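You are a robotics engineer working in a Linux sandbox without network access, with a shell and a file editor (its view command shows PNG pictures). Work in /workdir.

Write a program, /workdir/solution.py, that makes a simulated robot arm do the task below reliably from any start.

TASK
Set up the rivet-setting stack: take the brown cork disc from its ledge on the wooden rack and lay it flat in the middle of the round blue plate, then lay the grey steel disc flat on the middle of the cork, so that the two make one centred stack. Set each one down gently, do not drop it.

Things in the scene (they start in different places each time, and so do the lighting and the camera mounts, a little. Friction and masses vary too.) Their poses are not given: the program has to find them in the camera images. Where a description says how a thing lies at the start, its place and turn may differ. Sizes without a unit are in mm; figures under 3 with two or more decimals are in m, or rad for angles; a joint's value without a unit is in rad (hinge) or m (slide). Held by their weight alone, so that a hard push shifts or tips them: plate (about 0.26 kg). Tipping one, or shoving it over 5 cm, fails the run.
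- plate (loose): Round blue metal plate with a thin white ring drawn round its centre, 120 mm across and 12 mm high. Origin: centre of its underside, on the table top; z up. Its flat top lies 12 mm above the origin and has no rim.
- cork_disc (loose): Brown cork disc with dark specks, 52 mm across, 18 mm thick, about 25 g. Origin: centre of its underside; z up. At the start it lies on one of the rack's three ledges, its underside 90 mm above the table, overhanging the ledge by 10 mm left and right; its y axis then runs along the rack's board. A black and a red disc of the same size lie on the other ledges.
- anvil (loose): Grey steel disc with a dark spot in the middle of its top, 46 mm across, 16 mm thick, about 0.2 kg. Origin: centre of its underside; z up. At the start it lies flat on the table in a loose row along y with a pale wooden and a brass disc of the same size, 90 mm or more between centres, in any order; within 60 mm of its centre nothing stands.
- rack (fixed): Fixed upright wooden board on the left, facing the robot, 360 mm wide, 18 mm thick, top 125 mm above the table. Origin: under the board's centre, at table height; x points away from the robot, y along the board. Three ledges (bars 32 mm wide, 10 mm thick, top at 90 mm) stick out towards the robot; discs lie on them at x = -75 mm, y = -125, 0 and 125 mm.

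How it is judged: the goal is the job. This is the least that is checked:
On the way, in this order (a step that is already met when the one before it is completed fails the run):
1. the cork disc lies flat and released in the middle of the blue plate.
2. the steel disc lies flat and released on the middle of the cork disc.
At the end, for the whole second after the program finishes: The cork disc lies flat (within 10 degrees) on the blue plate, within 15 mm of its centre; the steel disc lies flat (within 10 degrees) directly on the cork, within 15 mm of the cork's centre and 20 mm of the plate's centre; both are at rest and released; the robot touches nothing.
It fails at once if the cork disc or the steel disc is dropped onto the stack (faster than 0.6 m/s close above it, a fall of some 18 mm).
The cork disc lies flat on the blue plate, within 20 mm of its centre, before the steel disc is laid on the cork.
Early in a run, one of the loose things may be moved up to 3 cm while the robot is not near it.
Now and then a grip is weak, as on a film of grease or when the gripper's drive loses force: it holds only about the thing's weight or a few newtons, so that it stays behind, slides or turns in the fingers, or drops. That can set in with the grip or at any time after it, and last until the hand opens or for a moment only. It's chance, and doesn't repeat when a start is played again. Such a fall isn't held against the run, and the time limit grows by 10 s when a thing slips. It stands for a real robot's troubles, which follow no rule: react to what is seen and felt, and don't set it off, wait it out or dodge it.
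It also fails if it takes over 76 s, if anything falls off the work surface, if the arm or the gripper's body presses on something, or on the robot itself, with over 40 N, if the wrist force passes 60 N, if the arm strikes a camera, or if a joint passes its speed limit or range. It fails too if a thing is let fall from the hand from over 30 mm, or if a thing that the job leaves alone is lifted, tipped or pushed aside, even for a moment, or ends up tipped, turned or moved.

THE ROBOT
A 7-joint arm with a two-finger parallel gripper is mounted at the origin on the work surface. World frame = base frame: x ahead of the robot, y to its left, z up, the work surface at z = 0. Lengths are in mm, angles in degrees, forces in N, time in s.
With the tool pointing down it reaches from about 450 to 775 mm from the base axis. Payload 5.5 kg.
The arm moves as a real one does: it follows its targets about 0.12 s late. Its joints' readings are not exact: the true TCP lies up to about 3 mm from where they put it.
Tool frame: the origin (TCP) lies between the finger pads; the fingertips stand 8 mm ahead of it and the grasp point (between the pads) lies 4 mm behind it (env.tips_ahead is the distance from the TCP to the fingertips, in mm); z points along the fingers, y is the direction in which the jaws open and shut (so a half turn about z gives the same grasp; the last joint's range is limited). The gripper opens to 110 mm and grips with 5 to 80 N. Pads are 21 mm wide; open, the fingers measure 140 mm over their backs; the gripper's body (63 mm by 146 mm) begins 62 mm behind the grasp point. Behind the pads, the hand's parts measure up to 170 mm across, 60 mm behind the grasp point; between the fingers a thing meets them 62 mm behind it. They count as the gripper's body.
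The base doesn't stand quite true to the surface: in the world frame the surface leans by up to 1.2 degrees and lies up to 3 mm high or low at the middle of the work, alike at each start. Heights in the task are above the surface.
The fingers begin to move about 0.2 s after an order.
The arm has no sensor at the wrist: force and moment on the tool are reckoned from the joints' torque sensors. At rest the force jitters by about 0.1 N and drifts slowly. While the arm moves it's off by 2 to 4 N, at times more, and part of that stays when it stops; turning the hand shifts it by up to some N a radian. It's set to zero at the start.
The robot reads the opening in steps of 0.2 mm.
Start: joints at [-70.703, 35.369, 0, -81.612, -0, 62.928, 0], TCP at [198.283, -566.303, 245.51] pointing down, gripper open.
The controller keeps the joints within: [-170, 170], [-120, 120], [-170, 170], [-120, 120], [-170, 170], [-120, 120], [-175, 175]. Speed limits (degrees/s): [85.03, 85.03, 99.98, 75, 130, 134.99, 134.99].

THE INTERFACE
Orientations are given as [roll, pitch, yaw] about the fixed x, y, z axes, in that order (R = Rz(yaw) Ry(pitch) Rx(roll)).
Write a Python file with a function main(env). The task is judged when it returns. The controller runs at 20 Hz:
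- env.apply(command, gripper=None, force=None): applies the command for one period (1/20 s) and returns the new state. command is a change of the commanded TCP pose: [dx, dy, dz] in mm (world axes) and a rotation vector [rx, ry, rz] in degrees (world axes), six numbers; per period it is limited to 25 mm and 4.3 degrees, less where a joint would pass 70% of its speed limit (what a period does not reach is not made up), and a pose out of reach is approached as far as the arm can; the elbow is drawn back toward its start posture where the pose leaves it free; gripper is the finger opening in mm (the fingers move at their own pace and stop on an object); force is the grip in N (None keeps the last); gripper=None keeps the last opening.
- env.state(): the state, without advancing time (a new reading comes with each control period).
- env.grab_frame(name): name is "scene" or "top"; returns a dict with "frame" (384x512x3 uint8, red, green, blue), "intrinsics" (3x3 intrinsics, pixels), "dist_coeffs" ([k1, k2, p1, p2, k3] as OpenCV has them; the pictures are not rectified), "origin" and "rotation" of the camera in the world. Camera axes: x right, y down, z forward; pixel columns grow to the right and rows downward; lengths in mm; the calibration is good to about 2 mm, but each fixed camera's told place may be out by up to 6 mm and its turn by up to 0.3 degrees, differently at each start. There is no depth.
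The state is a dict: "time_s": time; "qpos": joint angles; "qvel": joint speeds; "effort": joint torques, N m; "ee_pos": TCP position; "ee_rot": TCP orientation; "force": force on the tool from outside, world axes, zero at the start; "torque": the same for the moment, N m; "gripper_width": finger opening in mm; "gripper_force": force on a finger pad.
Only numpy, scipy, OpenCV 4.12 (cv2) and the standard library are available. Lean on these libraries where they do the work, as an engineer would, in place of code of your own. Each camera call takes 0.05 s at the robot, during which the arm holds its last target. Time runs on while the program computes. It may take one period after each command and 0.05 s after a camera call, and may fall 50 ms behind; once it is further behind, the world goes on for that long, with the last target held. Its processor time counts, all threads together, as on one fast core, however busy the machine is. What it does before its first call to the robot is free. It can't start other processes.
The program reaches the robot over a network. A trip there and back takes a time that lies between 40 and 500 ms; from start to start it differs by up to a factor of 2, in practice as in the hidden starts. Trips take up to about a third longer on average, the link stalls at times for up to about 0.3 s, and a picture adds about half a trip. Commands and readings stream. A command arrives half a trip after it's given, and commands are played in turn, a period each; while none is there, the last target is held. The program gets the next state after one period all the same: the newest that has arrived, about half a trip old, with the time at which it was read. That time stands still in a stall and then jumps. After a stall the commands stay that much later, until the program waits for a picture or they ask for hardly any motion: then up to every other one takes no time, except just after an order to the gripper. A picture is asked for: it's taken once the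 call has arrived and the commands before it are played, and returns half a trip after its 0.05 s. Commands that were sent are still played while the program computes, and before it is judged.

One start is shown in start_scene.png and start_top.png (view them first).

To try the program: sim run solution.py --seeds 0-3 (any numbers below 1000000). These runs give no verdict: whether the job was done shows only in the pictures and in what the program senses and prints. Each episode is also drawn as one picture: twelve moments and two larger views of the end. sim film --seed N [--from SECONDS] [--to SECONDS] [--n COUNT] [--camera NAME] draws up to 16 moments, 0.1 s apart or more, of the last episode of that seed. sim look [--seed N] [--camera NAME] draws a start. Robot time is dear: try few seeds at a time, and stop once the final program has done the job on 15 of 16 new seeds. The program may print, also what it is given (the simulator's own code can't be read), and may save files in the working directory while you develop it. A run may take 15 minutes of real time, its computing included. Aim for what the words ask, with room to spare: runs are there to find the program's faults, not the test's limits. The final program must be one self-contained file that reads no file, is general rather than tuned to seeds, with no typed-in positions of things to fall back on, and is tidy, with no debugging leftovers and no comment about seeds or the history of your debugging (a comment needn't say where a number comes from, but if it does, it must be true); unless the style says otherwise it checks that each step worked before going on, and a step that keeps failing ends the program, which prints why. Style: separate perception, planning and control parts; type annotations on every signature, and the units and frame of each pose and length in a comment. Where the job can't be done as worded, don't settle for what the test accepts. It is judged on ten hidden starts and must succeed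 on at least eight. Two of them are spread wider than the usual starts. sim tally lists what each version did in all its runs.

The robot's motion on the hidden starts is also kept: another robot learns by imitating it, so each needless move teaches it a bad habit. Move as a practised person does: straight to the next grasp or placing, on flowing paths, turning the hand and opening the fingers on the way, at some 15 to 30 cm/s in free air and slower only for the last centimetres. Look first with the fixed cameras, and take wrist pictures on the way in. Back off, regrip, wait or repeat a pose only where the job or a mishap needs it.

View /workdir/start_scene.png

View /workdir/start_top.png

```bash
cd /workdir; ls -la; sim --help; sim run --help; sim look --help; sim film --help; nproc; python3 -c "import matplotlib; print(1)"
```

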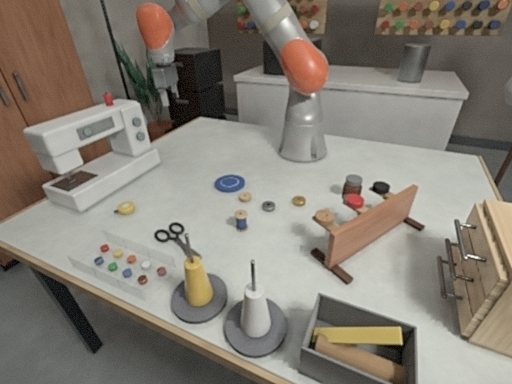

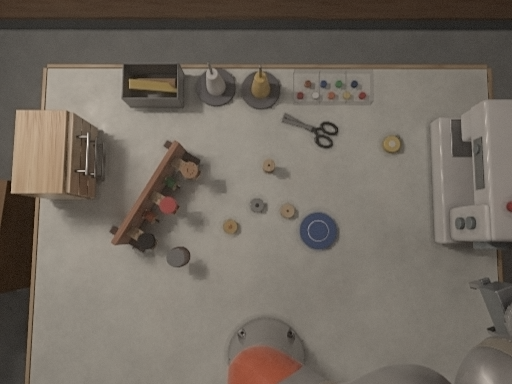

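```text
total 532
drwxr-xr-x  3 agent agent   4096 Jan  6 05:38 .
drwxr-xr-x 23 root  root    4096 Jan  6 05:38 ..
drwxr-xr-x  2 agent agent   4096 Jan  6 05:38 pics
-rw-r--r--  1 agent agent 291795 Jan  1  1970 start_scene.png
-rw-r--r--  1 agent agent 237092 Jan  1  1970 start_top.png
usage: sim [-h] {run,look,film,tally} ...

positional arguments:
  {run,look,film,tally}

options:
  -h, --help            show this help message and exit
usage: sim run [-h] [--seeds SEEDS] [--film] program

positional arguments:
  program

options:
  -h, --help     show this help message and exit
  --seeds SEEDS
  --film
usage: sim look [-h] [--seed SEED] [--camera CAMERA]

options:
  -h, --help       show this help message and exit
  --seed SEED
  --camera CAMERA
usage: sim film [-h] [--seed SEED] [--from START] [--to STOP] [--n N]
                [--camera CAMERA]

options:
  -h, --help       show this help message and exit
  --seed SEED
  --from START
  --to STOP
  --n N
  --camera CAMERA
4
Traceback (most recent call last):
  File "<string>", line 1, in <module>
    import matplotlib; print(1)
    ^^^^^^^^^^^^^^^^^
ModuleNotFoundError: No module named 'matplotlib'
```

```bash
cd /workdir; mkdir -p data; cat > probe.py <<'E'
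import pickle, time, glob
import numpy as np
def main(env):
    s=env.state()
    n=len(glob.glob('data/p*.pkl'))
    out={}
    for c in ('top','scene'):
        out[c]=env.grab_frame(c); print(env.state()['time_s'])
    out['top2']=env.grab_frame('top')
    out['s']=s
    if n==0:
        print(s, env.tips_ahead, [a for a in dir(env) if not a.startswith('_')])
    for c in ('top','scene'): print({k:np.round(v,3).tolist() for k,v in out[c].items() if k!='frame'})
    key=int(abs(out['top']['frame'].astype(int).sum()))
    pickle.dump(out,open(f'data/p{time.time():.3f}.pkl','wb'))
E
time sim run probe.py --seeds 0-7; ls data pics
```

```text
seed 0: ran (2.23 s)
  peaks (forces smoothed over 0.04 s; joint_speed as a share of its limit): {'wrist_N': 0.05, 'joint_speed': 0.0}
  printed:
    0.2167
    0.5167
    {'time_s': 0.0, 'qpos': array([-7.07032865e+01,  3.53685260e+01,  5.63856364e-04, -8.16119708e+01,
            1.37287007e-07,  6.29272365e+01,  5.51198239e-04]), 'qvel': array([-0.03843212,  0.01897074, -0.03017652,  0.00372072,  0.02349543,
            0.02168382,  0.01828441]), 'effort': array([-8.67195470e-02, -6.04561608e+01, -5.39363727e-01,  2.45650921e+01,
           -6.41208471e-01,  3.75699389e-02,  2.32898365e-02]), 'ee_pos': array([ 198.28727884, -566.30717298,  245.51275796]), 'ee_rot': array([1.79999673e+02, 9.22667223e-02, 1.09296622e+02]), 'force': array([0., 0., 0.]), 'torque': array([-0.00292537, -0.00189223, -0.00440021]), 'gripper_force': 0.0, 'gripper_width': 110.594} 8.0 ['Unreachable', 'apply', 'grab_frame', 'state', 'tips_ahead']
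    {'intrinsics': [[401.483, 0.0, 260.654], [0.0, 401.483, 192.971], [0.0, 0.0, 1.0]], 'dist_coeffs': [0.0, 0.0, 0.0, 0.0, 0.0], 'origin': [399.211, 18.537, 1305.891], 'rotation': [-174.731, -0.444, -90.422]}
    {'intrinsics': [[274.962, 0.0, 259.202], [0.0, 274.962, 188.747], [0.0, 0.0, 1.0]], 'dist_coeffs': [-0.005, 0.0, 0.0, 0.0, 0.0], 'origin': [1165.932, 313.128, 600.878], 'rotation': [-125.892, -0.064, 113.543]}
seed 1: ran (2.26 s)
  peaks (forces smoothed over 0.04 s; joint_speed as a share of its limit): {'wrist_N': 0.05, 'joint_speed': 0.0}
  printed:
    0.225
    0.4833
    {'time_s': 0.0, 'qpos': array([-7.07029301e+01,  3.53688526e+01,  6.68359057e-05, -8.16123256e+01,
            1.00813677e-04,  6.29281792e+01, -1.53236785e-04]), 'qvel': array([-0.03237404,  0.03435609,  0.04886287,  0.03956001,  0.02869572,
           -0.00976233,  0.03015329]), 'effort': array([-8.33153282e-02, -6.04308302e+01, -5.27186374e-01,  2.45952454e+01,
           -6.18644275e-01,  4.72986722e-02,  2.28932271e-02]), 'ee_pos': array([ 198.28401115, -566.29982524,  245.50712053]), 'ee_rot': array([1.79999872e+02, 9.06426819e-02, 1.09297232e+02]), 'force': array([0., 0., 0.]), 'torque': array([ 0.00434218, -0.0099347 ,  0.00293928]), 'gripper_force': 0.0, 'gripper_width': 110.594} 8.0 ['Unreachable', 'apply', 'grab_frame', 'state', 'tips_ahead']
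    {'intrinsics': [[401.483, 0.0, 260.654], [0.0, 401.483, 192.971], [0.0, 0.0, 1.0]], 'dist_coeffs': [0.0, 0.0, 0.0, 0.0, 0.0], 'origin': [381.637, 29.235, 1326.831], 'rotation': [-174.22, -0.166, -91.152]}
    {'intrinsics': [[274.962, 0.0, 259.202], [0.0, 274.962, 188.747], [0.0, 0.0, 1.0]], 'dist_coeffs': [-0.005, 0.0, 0.0, 0.0, 0.0], 'origin': [1168.849, 291.485, 562.642], 'rotation': [-124.6, -0.055, 111.223]}
seed 2: ran (2.19 s)
  peaks (forces smoothed over 0.04 s; joint_speed as a share of its limit): {'wrist_N': 0.05, 'joint_speed': 0.0}
  printed:
    0.2583
    0.5417
    {'time_s': 0.0, 'qpos': array([-7.07024504e+01,  3.53688648e+01,  2.96052887e-04, -8.16120041e+01,
           -2.86932382e-04,  6.29284651e+01,  8.42772263e-05]), 'qvel': array([ 0.02882083,  0.05088534,  0.0289604 , -0.02648155,  0.02358158,
           -0.03090079,  0.01734725]), 'effort': array([-8.71765211e-02, -6.04540808e+01, -5.65044991e-01,  2.45648158e+01,
           -6.34268877e-01,  3.92890921e-02, -4.10923542e-03]), 'ee_pos': array([ 198.28966823, -566.29907893,  245.50899335]), 'ee_rot': array([-1.79999916e+02,  9.06660764e-02,  1.09297837e+02]), 'force': array([0., 0., 0.]), 'torque': array([ 0.00109356,  0.00570518, -0.00310726]), 'gripper_force': 0.0, 'gripper_width': 110.594} 8.0 ['Unreachable', 'apply', 'grab_frame', 'state', 'tips_ahead']
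    {'intrinsics': [[401.483, 0.0, 260.654], [0.0, 401.483, 192.971], [0.0, 0.0, 1.0]], 'dist_coeffs': [0.0, 0.0, 0.0, 0.0, 0.0], 'origin': [393.05, 46.222, 1332.075], 'rotation': [-174.471, -1.737, -89.17]}
    {'intrinsics': [[274.962, 0.0, 259.202], [0.0, 274.962, 188.747], [0.0, 0.0, 1.0]], 'dist_coeffs': [-0.005, 0.0, 0.0, 0.0, 0.0], 'origin': [1185.286, 319.2, 586.673], 'rotation': [-125.05, 1.502, 113.752]}
seed 3: ran (1.96 s)
  peaks (forces smoothed over 0.04 s; joint_speed as a share of its limit): {'wrist_N': 0.05, 'joint_speed': 0.0}
  printed:
    0.1583
    0.4
    {'time_s': 0.0, 'qpos': array([-7.07027960e+01,  3.53688006e+01, -5.99094250e-05, -8.16120446e+01,
            5.80479637e-04,  6.29279914e+01,  1.96657797e-04]), 'qvel': array([ 0.00719602,  0.05906164, -0.00404215, -0.01683582,  0.00351055,
           -0.06641549,  0.01194473]), 'effort': array([-6.14593378e-02, -6.04432638e+01, -5.51820153e-01,  2.45416826e+01,
           -6.34927427e-01,  5.39916204e-02,  2.81798361e-02]), 'ee_pos': array([ 198.28718783, -566.30215432,  245.50941623]), 'ee_rot': array([1.79999517e+02, 9.11634069e-02, 1.09296694e+02]), 'force': array([0., 0., 0.]), 'torque': array([-0.00288991, -0.00401749, -0.00614344]), 'gripper_force': 0.0, 'gripper_width': 110.594} 8.0 ['Unreachable', 'apply', 'grab_frame', 'state', 'tips_ahead']
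    {'intrinsics': [[401.483, 0.0, 260.654], [0.0, 401.483, 192.971], [0.0, 0.0, 1.0]], 'dist_coeffs': [0.0, 0.0, 0.0, 0.0, 0.0], 'origin': [406.076, 29.43, 1333.128], 'rotation': [-176.074, 0.091, -88.659]}
    {'intrinsics': [[274.962, 0.0, 259.202], [0.0, 274.962, 188.747], [0.0, 0.0, 1.0]], 'dist_coeffs': [-0.005, 0.0, 0.0, 0.0, 0.0], 'origin': [1184.506, 303.767, 588.038], 'rotation': [-125.387, 0.786, 113.024]}
seed 4: ran (1.86 s)
  peaks (forces smoothed over 0.04 s; joint_speed as a share of its limit): {'wrist_N': 0.05, 'joint_speed': 0.0}
  printed:
    0.1583
    0.3417
    {'intrinsics': [[401.483, 0.0, 260.654], [0.0, 401.483, 192.971], [0.0, 0.0, 1.0]], 'dist_coeffs': [0.0, 0.0, 0.0, 0.0, 0.0], 'origin': [382.682, 16.153, 1330.301], 'rotation': [-174.048, 0.435, -89.309]}
    {'intrinsics': [[274.962, 0.0, 259.202], [0.0, 274.962, 188.747], [0.0, 0.0, 1.0]], 'dist_coeffs': [-0.005, 0.0, 0.0, 0.0, 0.0], 'origin': [1182.079, 328.847, 587.52], 'rotation': [-123.895, 0.794, 112.193]}
seed 5: ran (2.36 s)
  peaks (forces smoothed over 0.04 s; joint_speed as a share of its limit): {'wrist_N': 0.05, 'joint_speed': 0.0}
  printed:
    0.425
    0.7083
    {'intrinsics': [[401.483, 0.0, 260.654], [0.0, 401.483, 192.971], [0.0, 0.0, 1.0]], 'dist_coeffs': [0.0, 0.0, 0.0, 0.0, 0.0], 'origin': [391.619, 41.025, 1317.854], 'rotation': [-174.972, -1.258, -90.931]}
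    {'intrinsics': [[274.962, 0.0, 259.202], [0.0, 274.962, 188.747], [0.0, 0.0, 1.0]], 'dist_coeffs': [-0.005, 0.0, 0.0, 0.0, 0.0], 'origin': [1172.309, 300.839, 586.846], 'rotation': [-125.013, -0.68, 114.194]}
seed 6: ran (1.9 s)
  peaks (forces smoothed over 0.04 s; joint_speed as a share of its limit): {'wrist_N': 0.05, 'joint_speed': 0.0}
  printed:
    0.1417
    0.375
    {'intrinsics': [[401.483, 0.0, 260.654], [0.0, 401.483, 192.971], [0.0, 0.0, 1.0]], 'dist_coeffs': [0.0, 0.0, 0.0, 0.0, 0.0], 'origin': [418.778, 15.042, 1320.505], 'rotation': [-175.599, -0.506, -89.272]}
    {'intrinsics': [[274.962, 0.0, 259.202], [0.0, 274.962, 188.747], [0.0, 0.0, 1.0]], 'dist_coeffs': [-0.005, 0.0, 0.0, 0.0, 0.0], 'origin': [1167.619, 307.285, 593.46], 'rotation': [-125.683, 0.297, 112.303]}
seed 7: ran (2.32 s)
  peaks (forces smoothed over 0.04 s; joint_speed as a share of its limit): {'wrist_N': 0.05, 'joint_speed': 0.0}
  printed:
    0.25
    0.5917
    {'intrinsics': [[401.483, 0.0, 260.654], [0.0, 401.483, 192.971], [0.0, 0.0, 1.0]], 'dist_coeffs': [0.0, 0.0, 0.0, 0.0, 0.0], 'origin': [378.485, 19.713, 1310.893], 'rotation': [-174.043, 0.371, -88.291]}
    {'intrinsics': [[274.962, 0.0, 259.202], [0.0, 274.962, 188.747], [0.0, 0.0, 1.0]], 'dist_coeffs': [-0.005, 0.0, 0.0, 0.0, 0.0], 'origin': [1160.307, 295.713, 561.928], 'rotation': [-124.426, 1.589, 112.645]}
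8 run
data:
p1799213912.044.pkl
p1799213912.236.pkl
p1799213912.395.pkl
p1799213912.429.pkl
p1799213916.340.pkl
p1799213916.855.pkl
p1799213916.982.pkl
p1799213917.024.pkl

pics:

real	0m10.094s
user	0m0.034s
sys	0m0.007s
```

```bash
cd /workdir; ls run; cat > view.py <<'E'
import pickle,glob,cv2,numpy as np
D=[pickle.load(open(f,'rb')) for f in sorted(glob.glob('data/p*.pkl'))]
for c,(x0,x1,y0,y1) in (('top',(90,390,90,310)),('scene',(170,470,120,340))):
  for k in range(0,len(D),4):
    ims=[cv2.resize(d[c]['frame'][y0:y1,x0:x1,::-1],None,fx=3,fy=3,interpolation=cv2.INTER_CUBIC) for d in D[k:k+4]]
    cv2.imwrite(f'pics/{c}{k//4}.png',np.vstack([np.hstack(ims[:2]),np.hstack(ims[2:])]))
for d in D: print(d['top']['origin'])
E
python3 view.py
```

View /workdir/pics/top0.png

View /workdir/pics/scene0.png

View /workdir/pics/top1.png

View /workdir/pics/scene1.png

```text
[ 406.07623558   29.42991374 1333.12780748]
[ 393.04966782   46.2222908  1332.07511479]
[ 399.21064755   18.53714746 1305.89120822]
[ 381.63721273   29.23539655 1326.83063767]
[ 382.68227264   16.15302338 1330.30124467]
[ 418.77775286   15.04221661 1320.50528852]
[ 378.48473453   19.71277793 1310.89339638]
[ 391.61925613   41.0248753  1317.85362599]
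ls: cannot access 'run': No such file or directory
```

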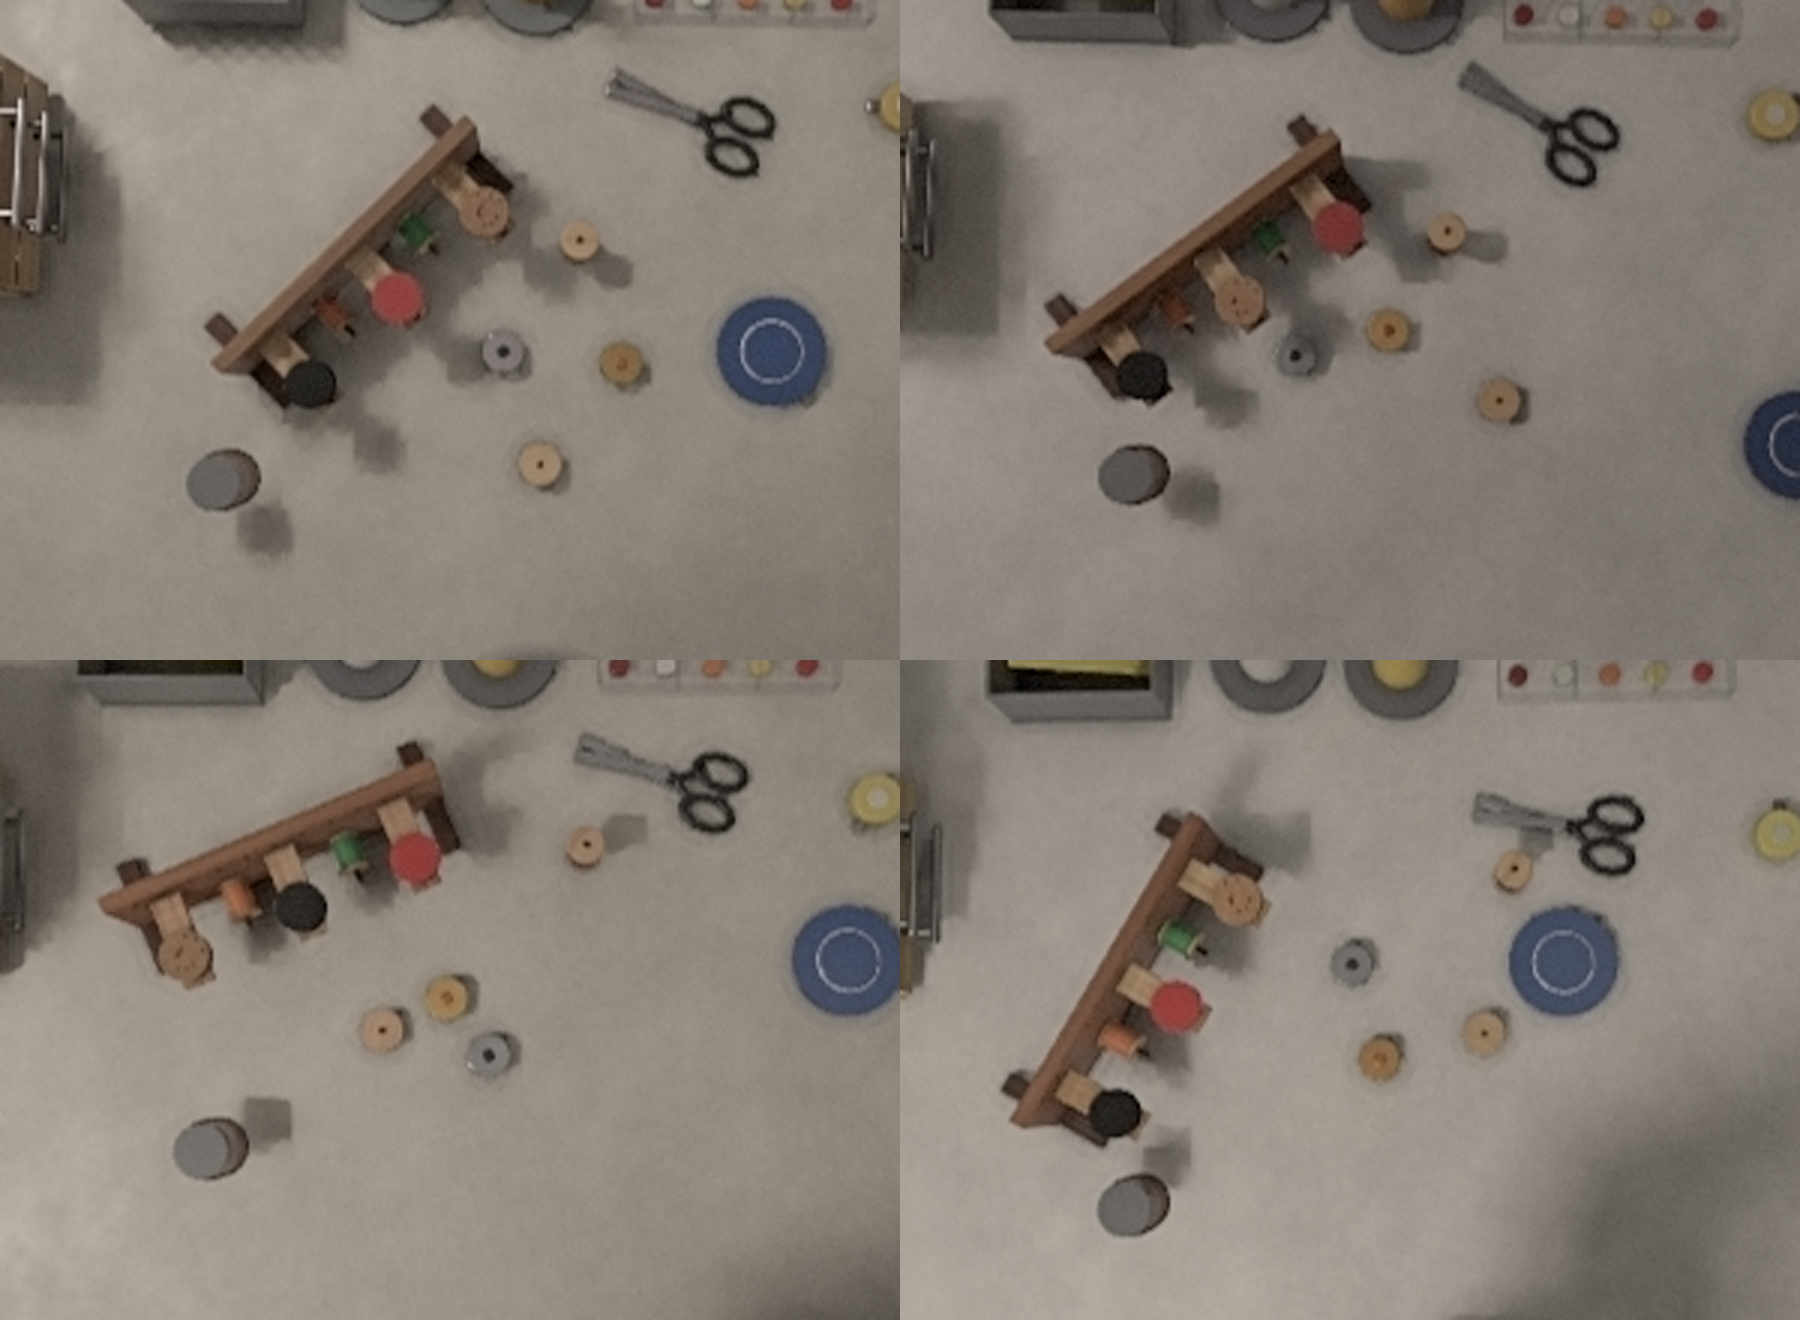

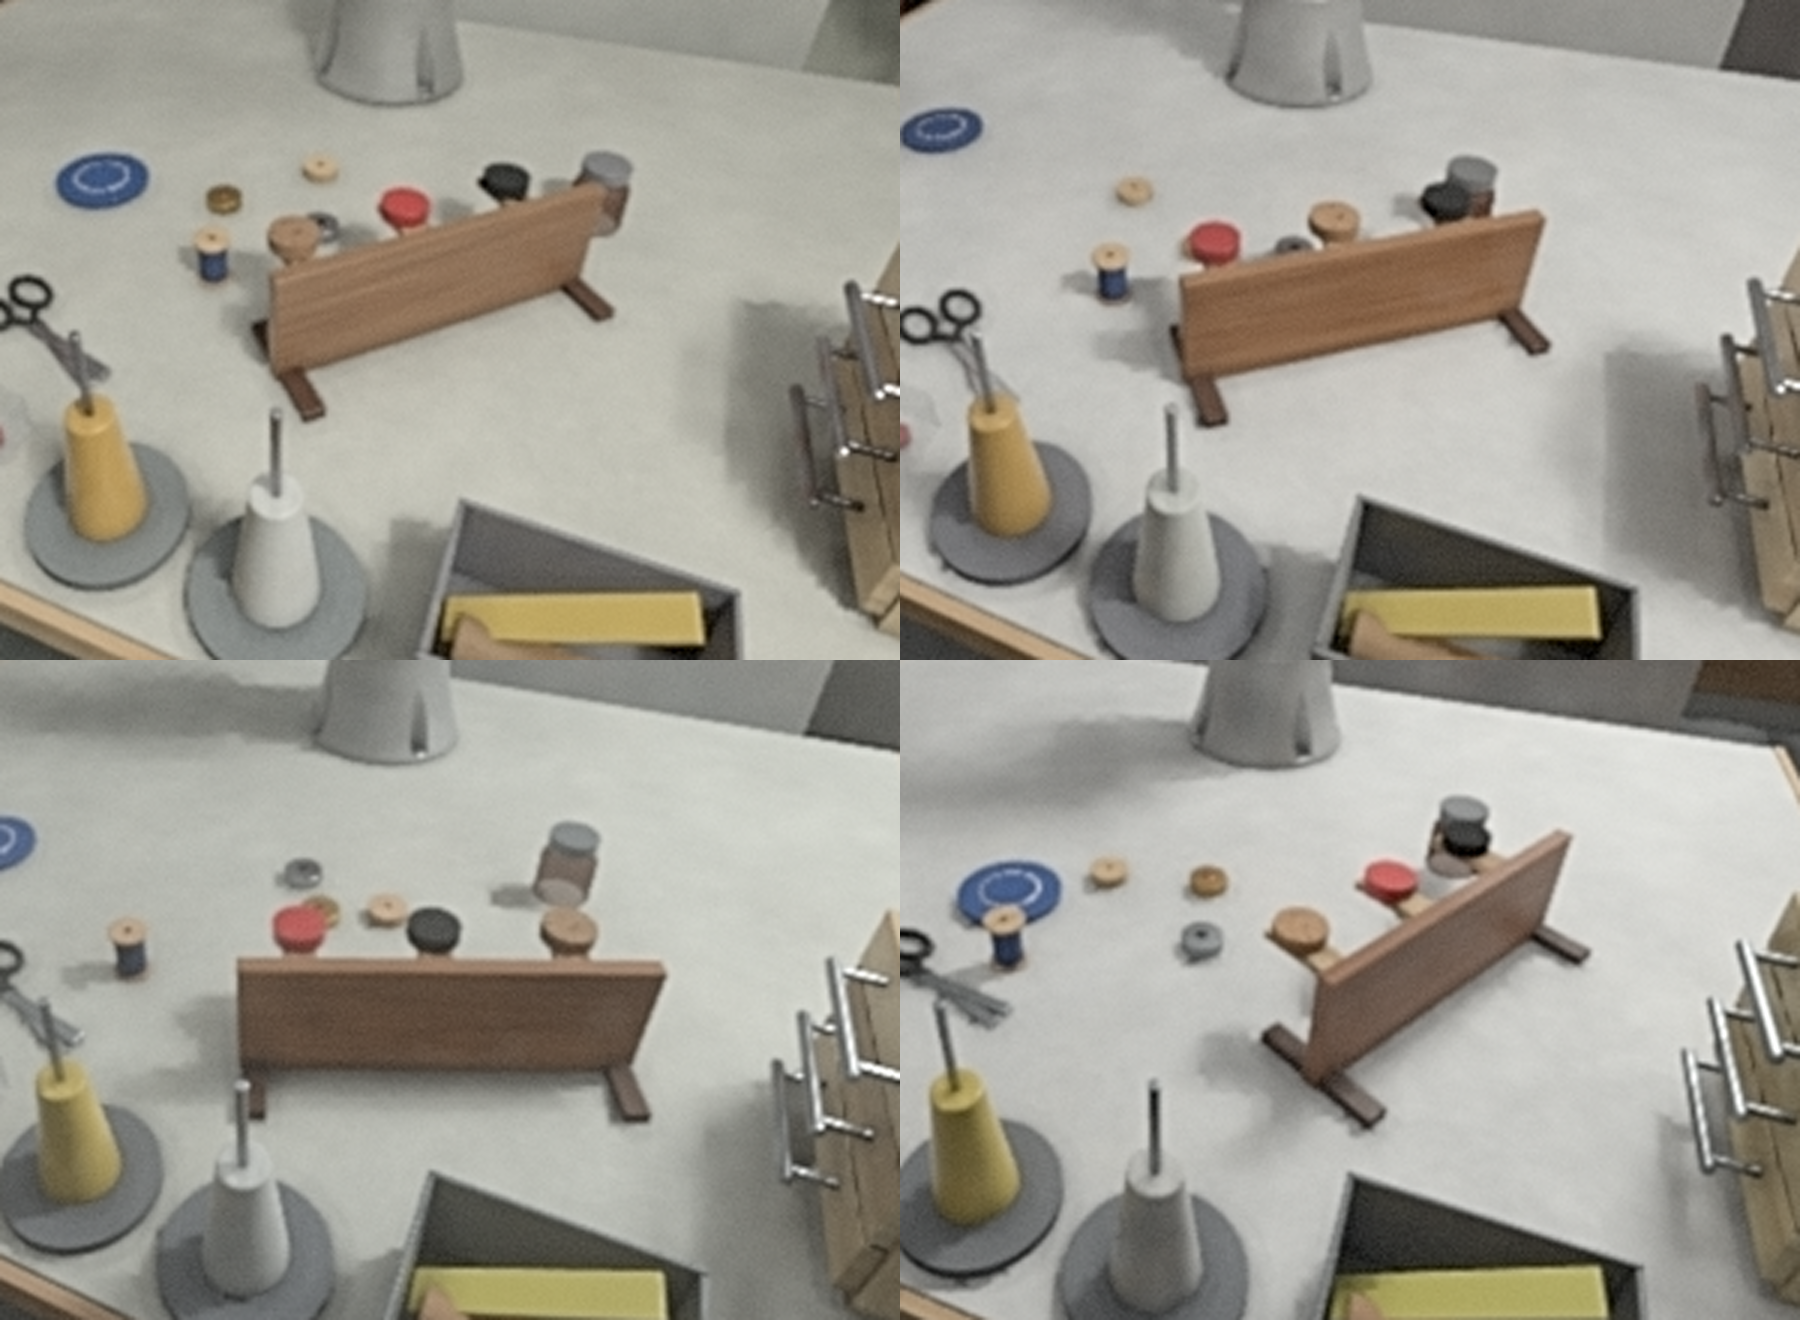

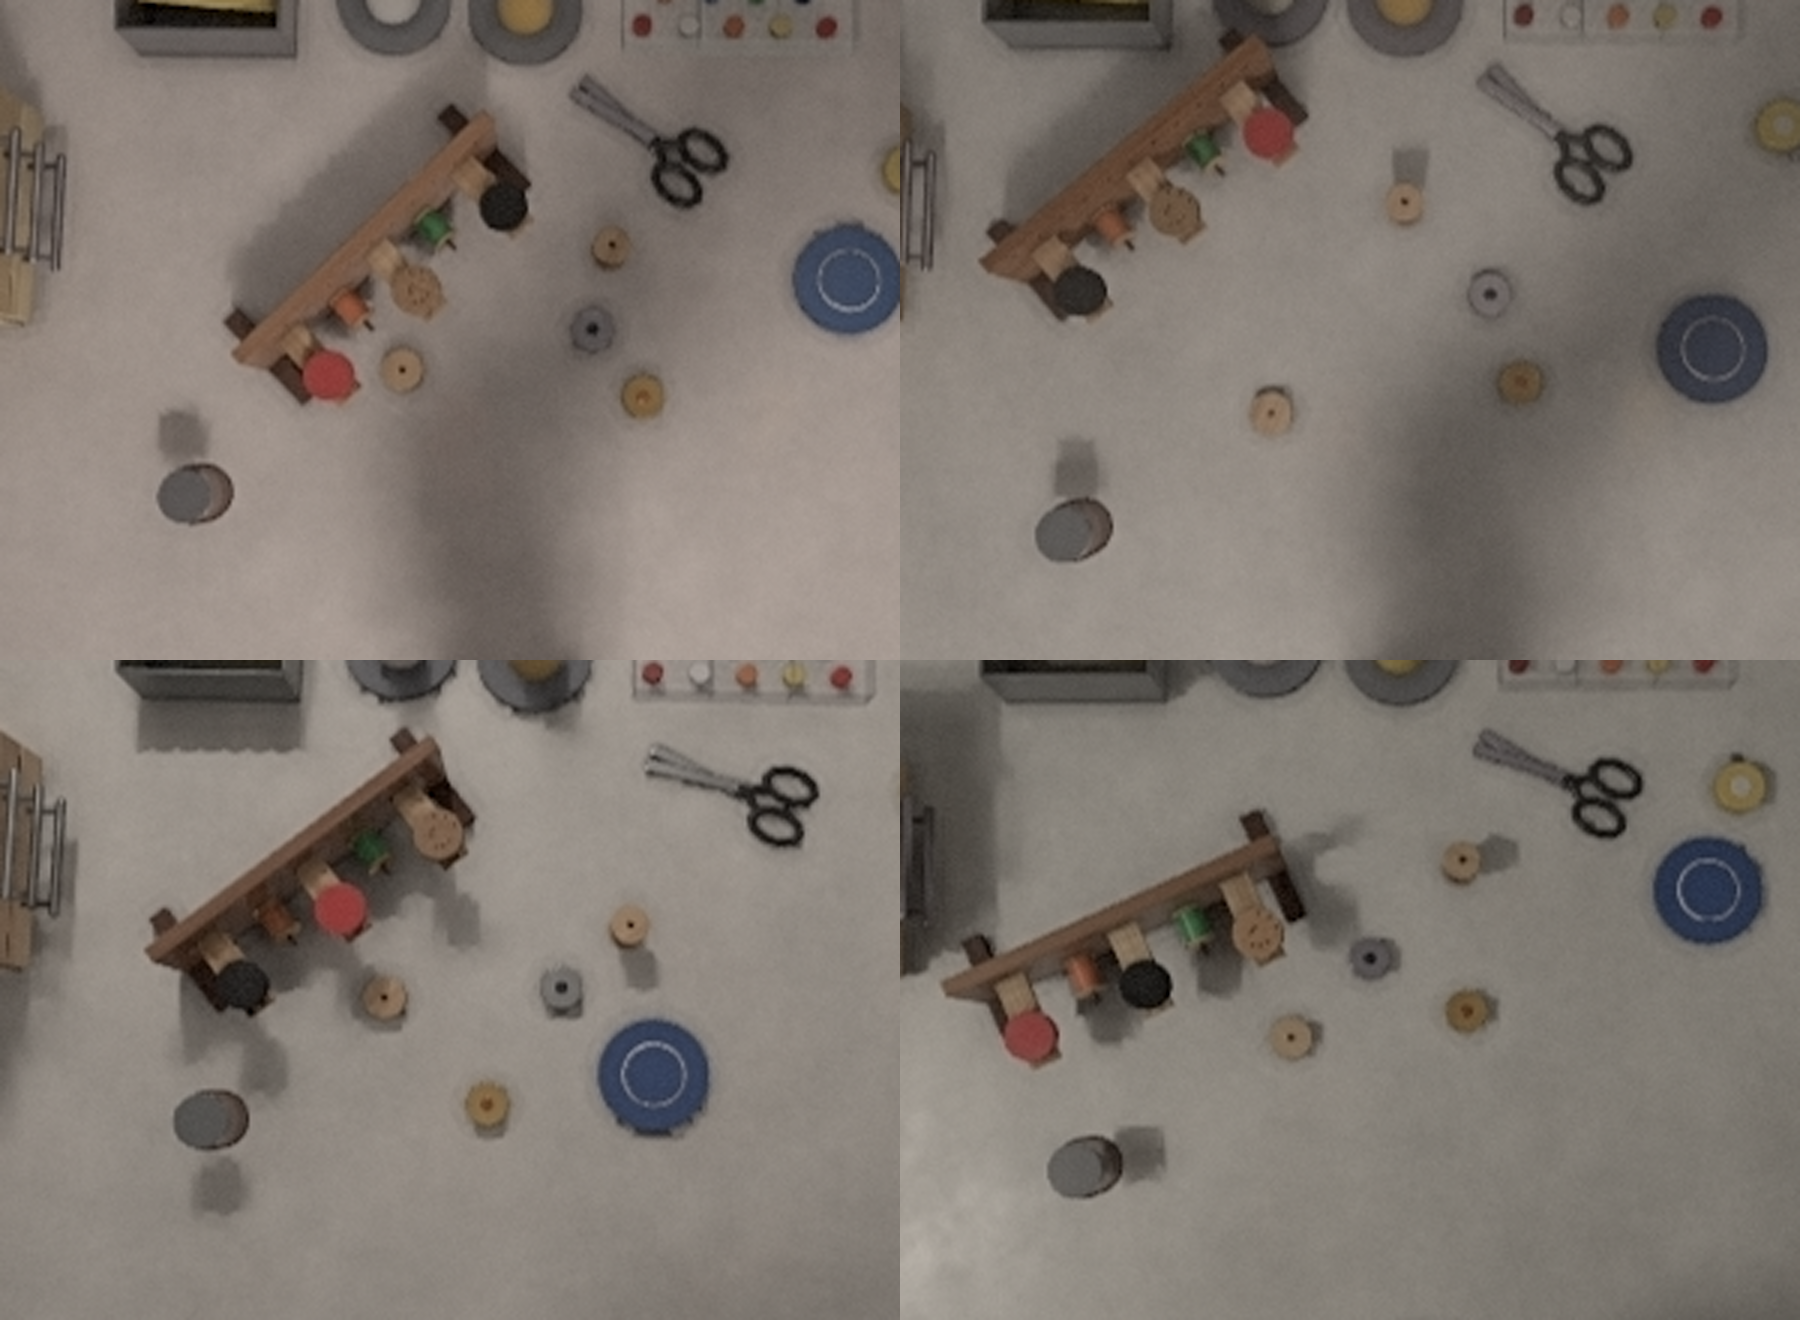

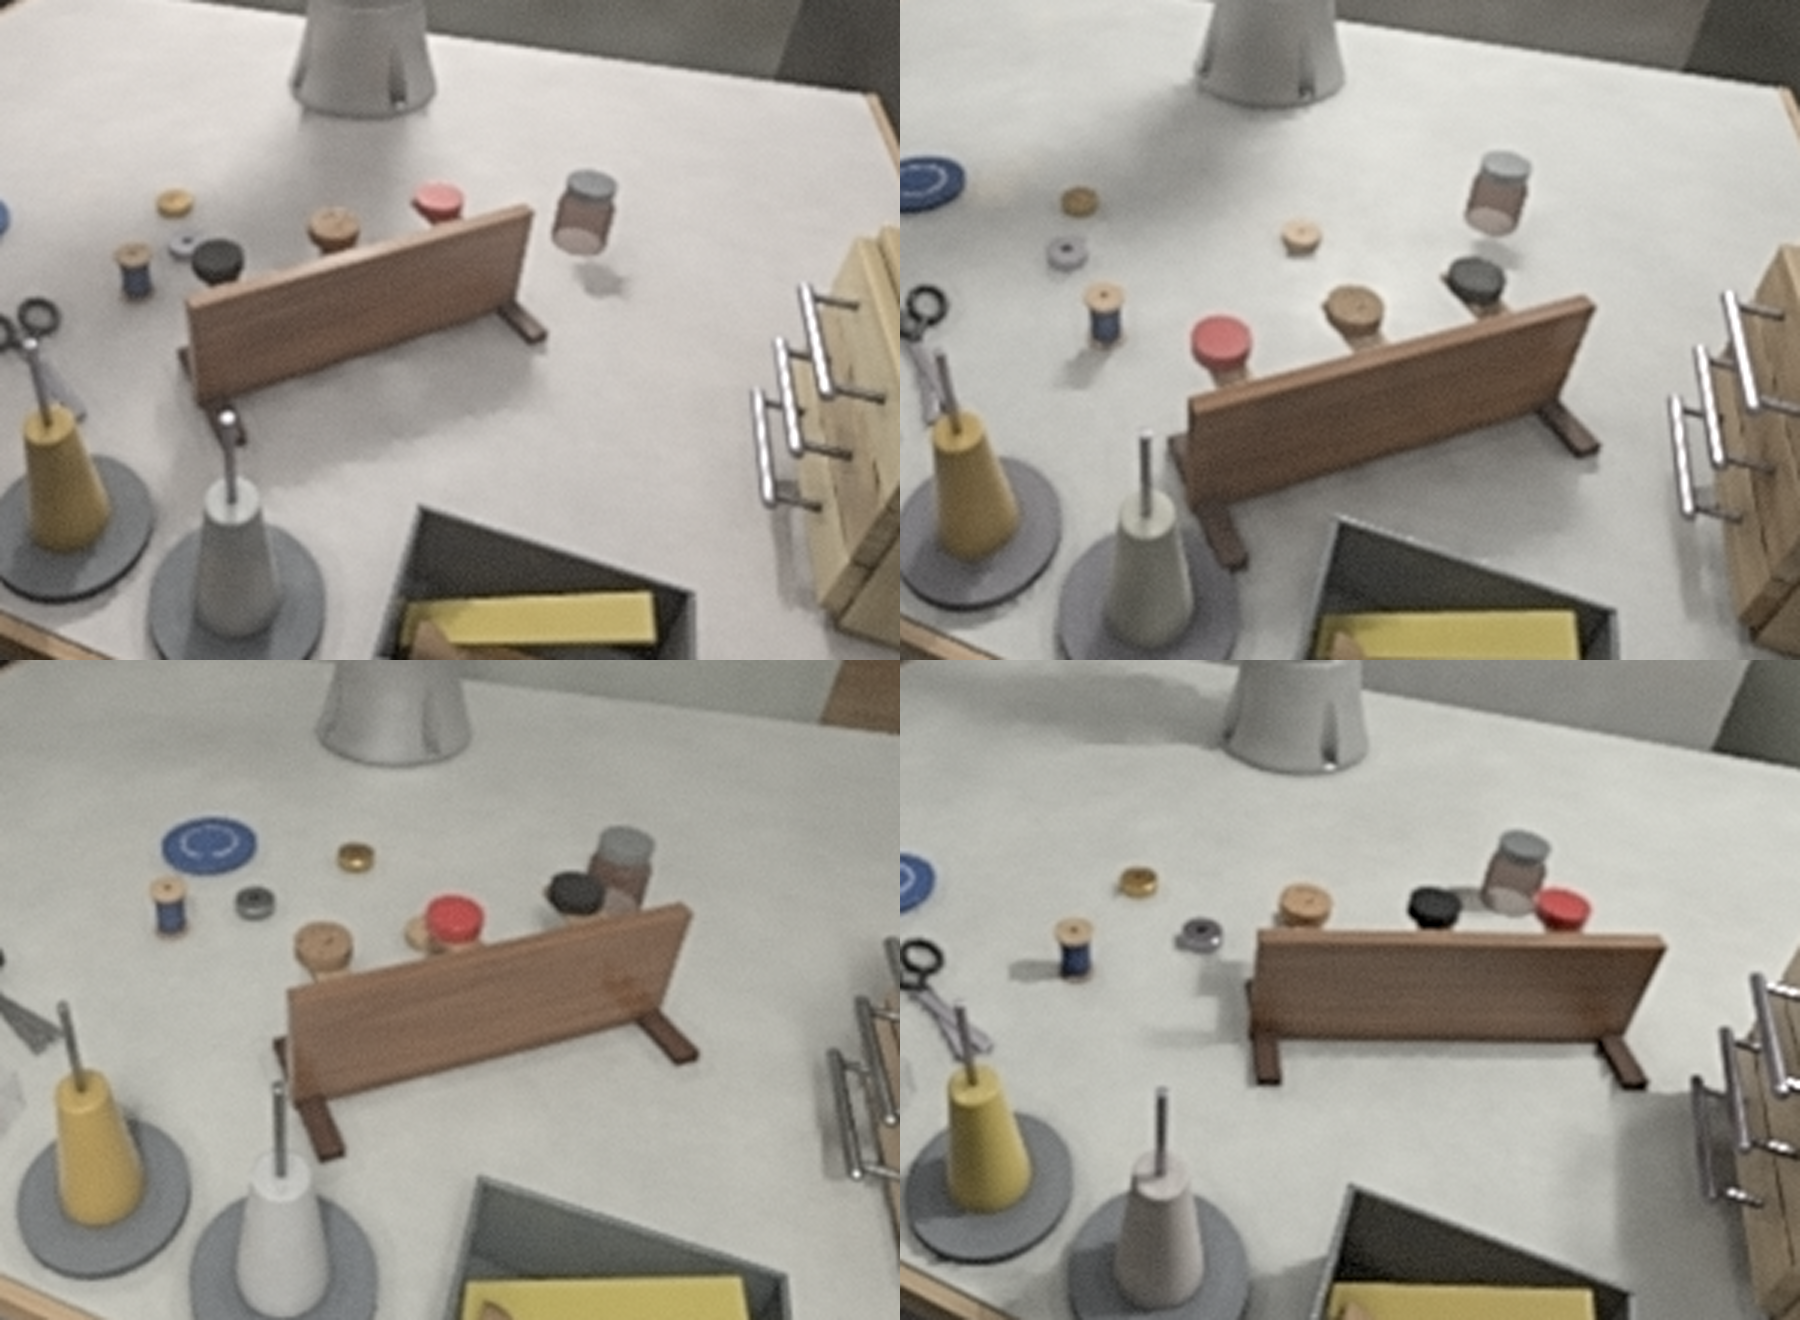

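```bash
cd /workdir; cat > proto.py <<'E'
import pickle,glob,cv2,numpy as np
from scipy.spatial.transform import Rotation as R
D=[pickle.load(open(f,'rb')) for f in sorted(glob.glob('data/p*.pkl'))]
def proj(f,P):
    Rm=R.from_euler('xyz',f['rotation'],degrees=True).as_matrix()
    c=(P-f['origin'])@Rm; x=c[...,:2]/c[...,2:]
    x=x*(1+f['dist_coeffs'][0]*(x**2).sum(-1,keepdims=True))
    K=np.array(f['intrinsics']); return x*K[0,0]+K[:2,2]
def ray(f,uv):
    Rm=R.from_euler('xyz',f['rotation'],degrees=True).as_matrix()
    x=cv2.undistortPoints(np.array(uv,float).reshape(1,1,2),np.array(f['intrinsics']),np.array(f['dist_coeffs'])).ravel()
    return Rm@np.r_[x,1]
def back(f,uv,z):
    d=ray(f,uv); return f['origin']+d*(z-f['origin'][2])/d[2]
def tri(d,a,b):
    A=np.zeros((3,3));B=np.zeros(3)
    for f,uv in((d['top'],a),(d['scene'],b)):
        r=ray(f,uv);r/=np.linalg.norm(r);M=np.eye(3)-np.outer(r,r);A+=M;B+=M@f['origin']
    return np.linalg.solve(A,B)
if __name__=='__main__':
    d=D[3]
    T=lambda x,y:((x-900+.5)/3-.5+90,(y-660+.5)/3-.5+90)
    S=lambda x,y:((x-900+.5)/3-.5+170,(y-660+.5)/3-.5+120)
    for n,a,b in (('cork',T(1239,899),S(1300,922)),('red',T(1176,1006),S(1391,876)),('black',T(1115,1113),S(1467,834)),('steel',T(1352,964),S(1201,936)),('plate',T(1563,961),S(1009,888)),('spool',T(1515,869),S(1005,918)),('jar',T(1125,1208),S(1463,811))):
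        print(n,tri(d,a,b).round(1))
    for d in D[:8]:
        im=d['top']['frame'].astype(float); t=np.median(im[120:300,100:400].reshape(-1,3),0); print(t, (im-d['top2']['frame']).std()/1.41)
    d=D[3]; im=d['top']['frame']
    for n,a in (('cork',T(1239,899)),('red',T(1176,1006)),('black',T(1115,1113)),('steel',T(1342,964)),('spot',T(1352,964)),('plate',T(1563,961)),('board',T(1110,960)),('ledge',T(1140,985)),('pale',T(1474,1030)),('brass',T(1370,1058))):
        print(n,im[round(a[1]),round(a[0])])
E
python3 proto.py
```

```text
cork [583.2 195.9 102.7]
red [474.4 260.9  98.4]
black [366.8 323.3  98.1]
steel [524.6  84.5   8.4]
plate [ 524.1 -147.5    9.1]
spool [619.5 -92.6  51.2]
jar [269.7 317.6  71.5]
[142. 135. 125.] 1.5502919434981766
[130. 123. 117.] 1.7151607468433434
[147. 139. 129.] 1.5975480336148304
[149. 142. 134.] 1.6404579912320199
[140. 128. 121.] 1.692612241621445
[131. 124. 117.] 1.7844932034577088
[143. 136. 128.] 1.5763838828231416
[128. 123. 115.] 1.81377299414679
cork [140 108  82]
red [153  65  61]
black [39 37 34]
steel [117 114 110]
spot [48 46 43]
plate [67 76 98]
board [111  79  61]
ledge [155 128  99]
pale [148 123  96]
brass [140 107  73]
```

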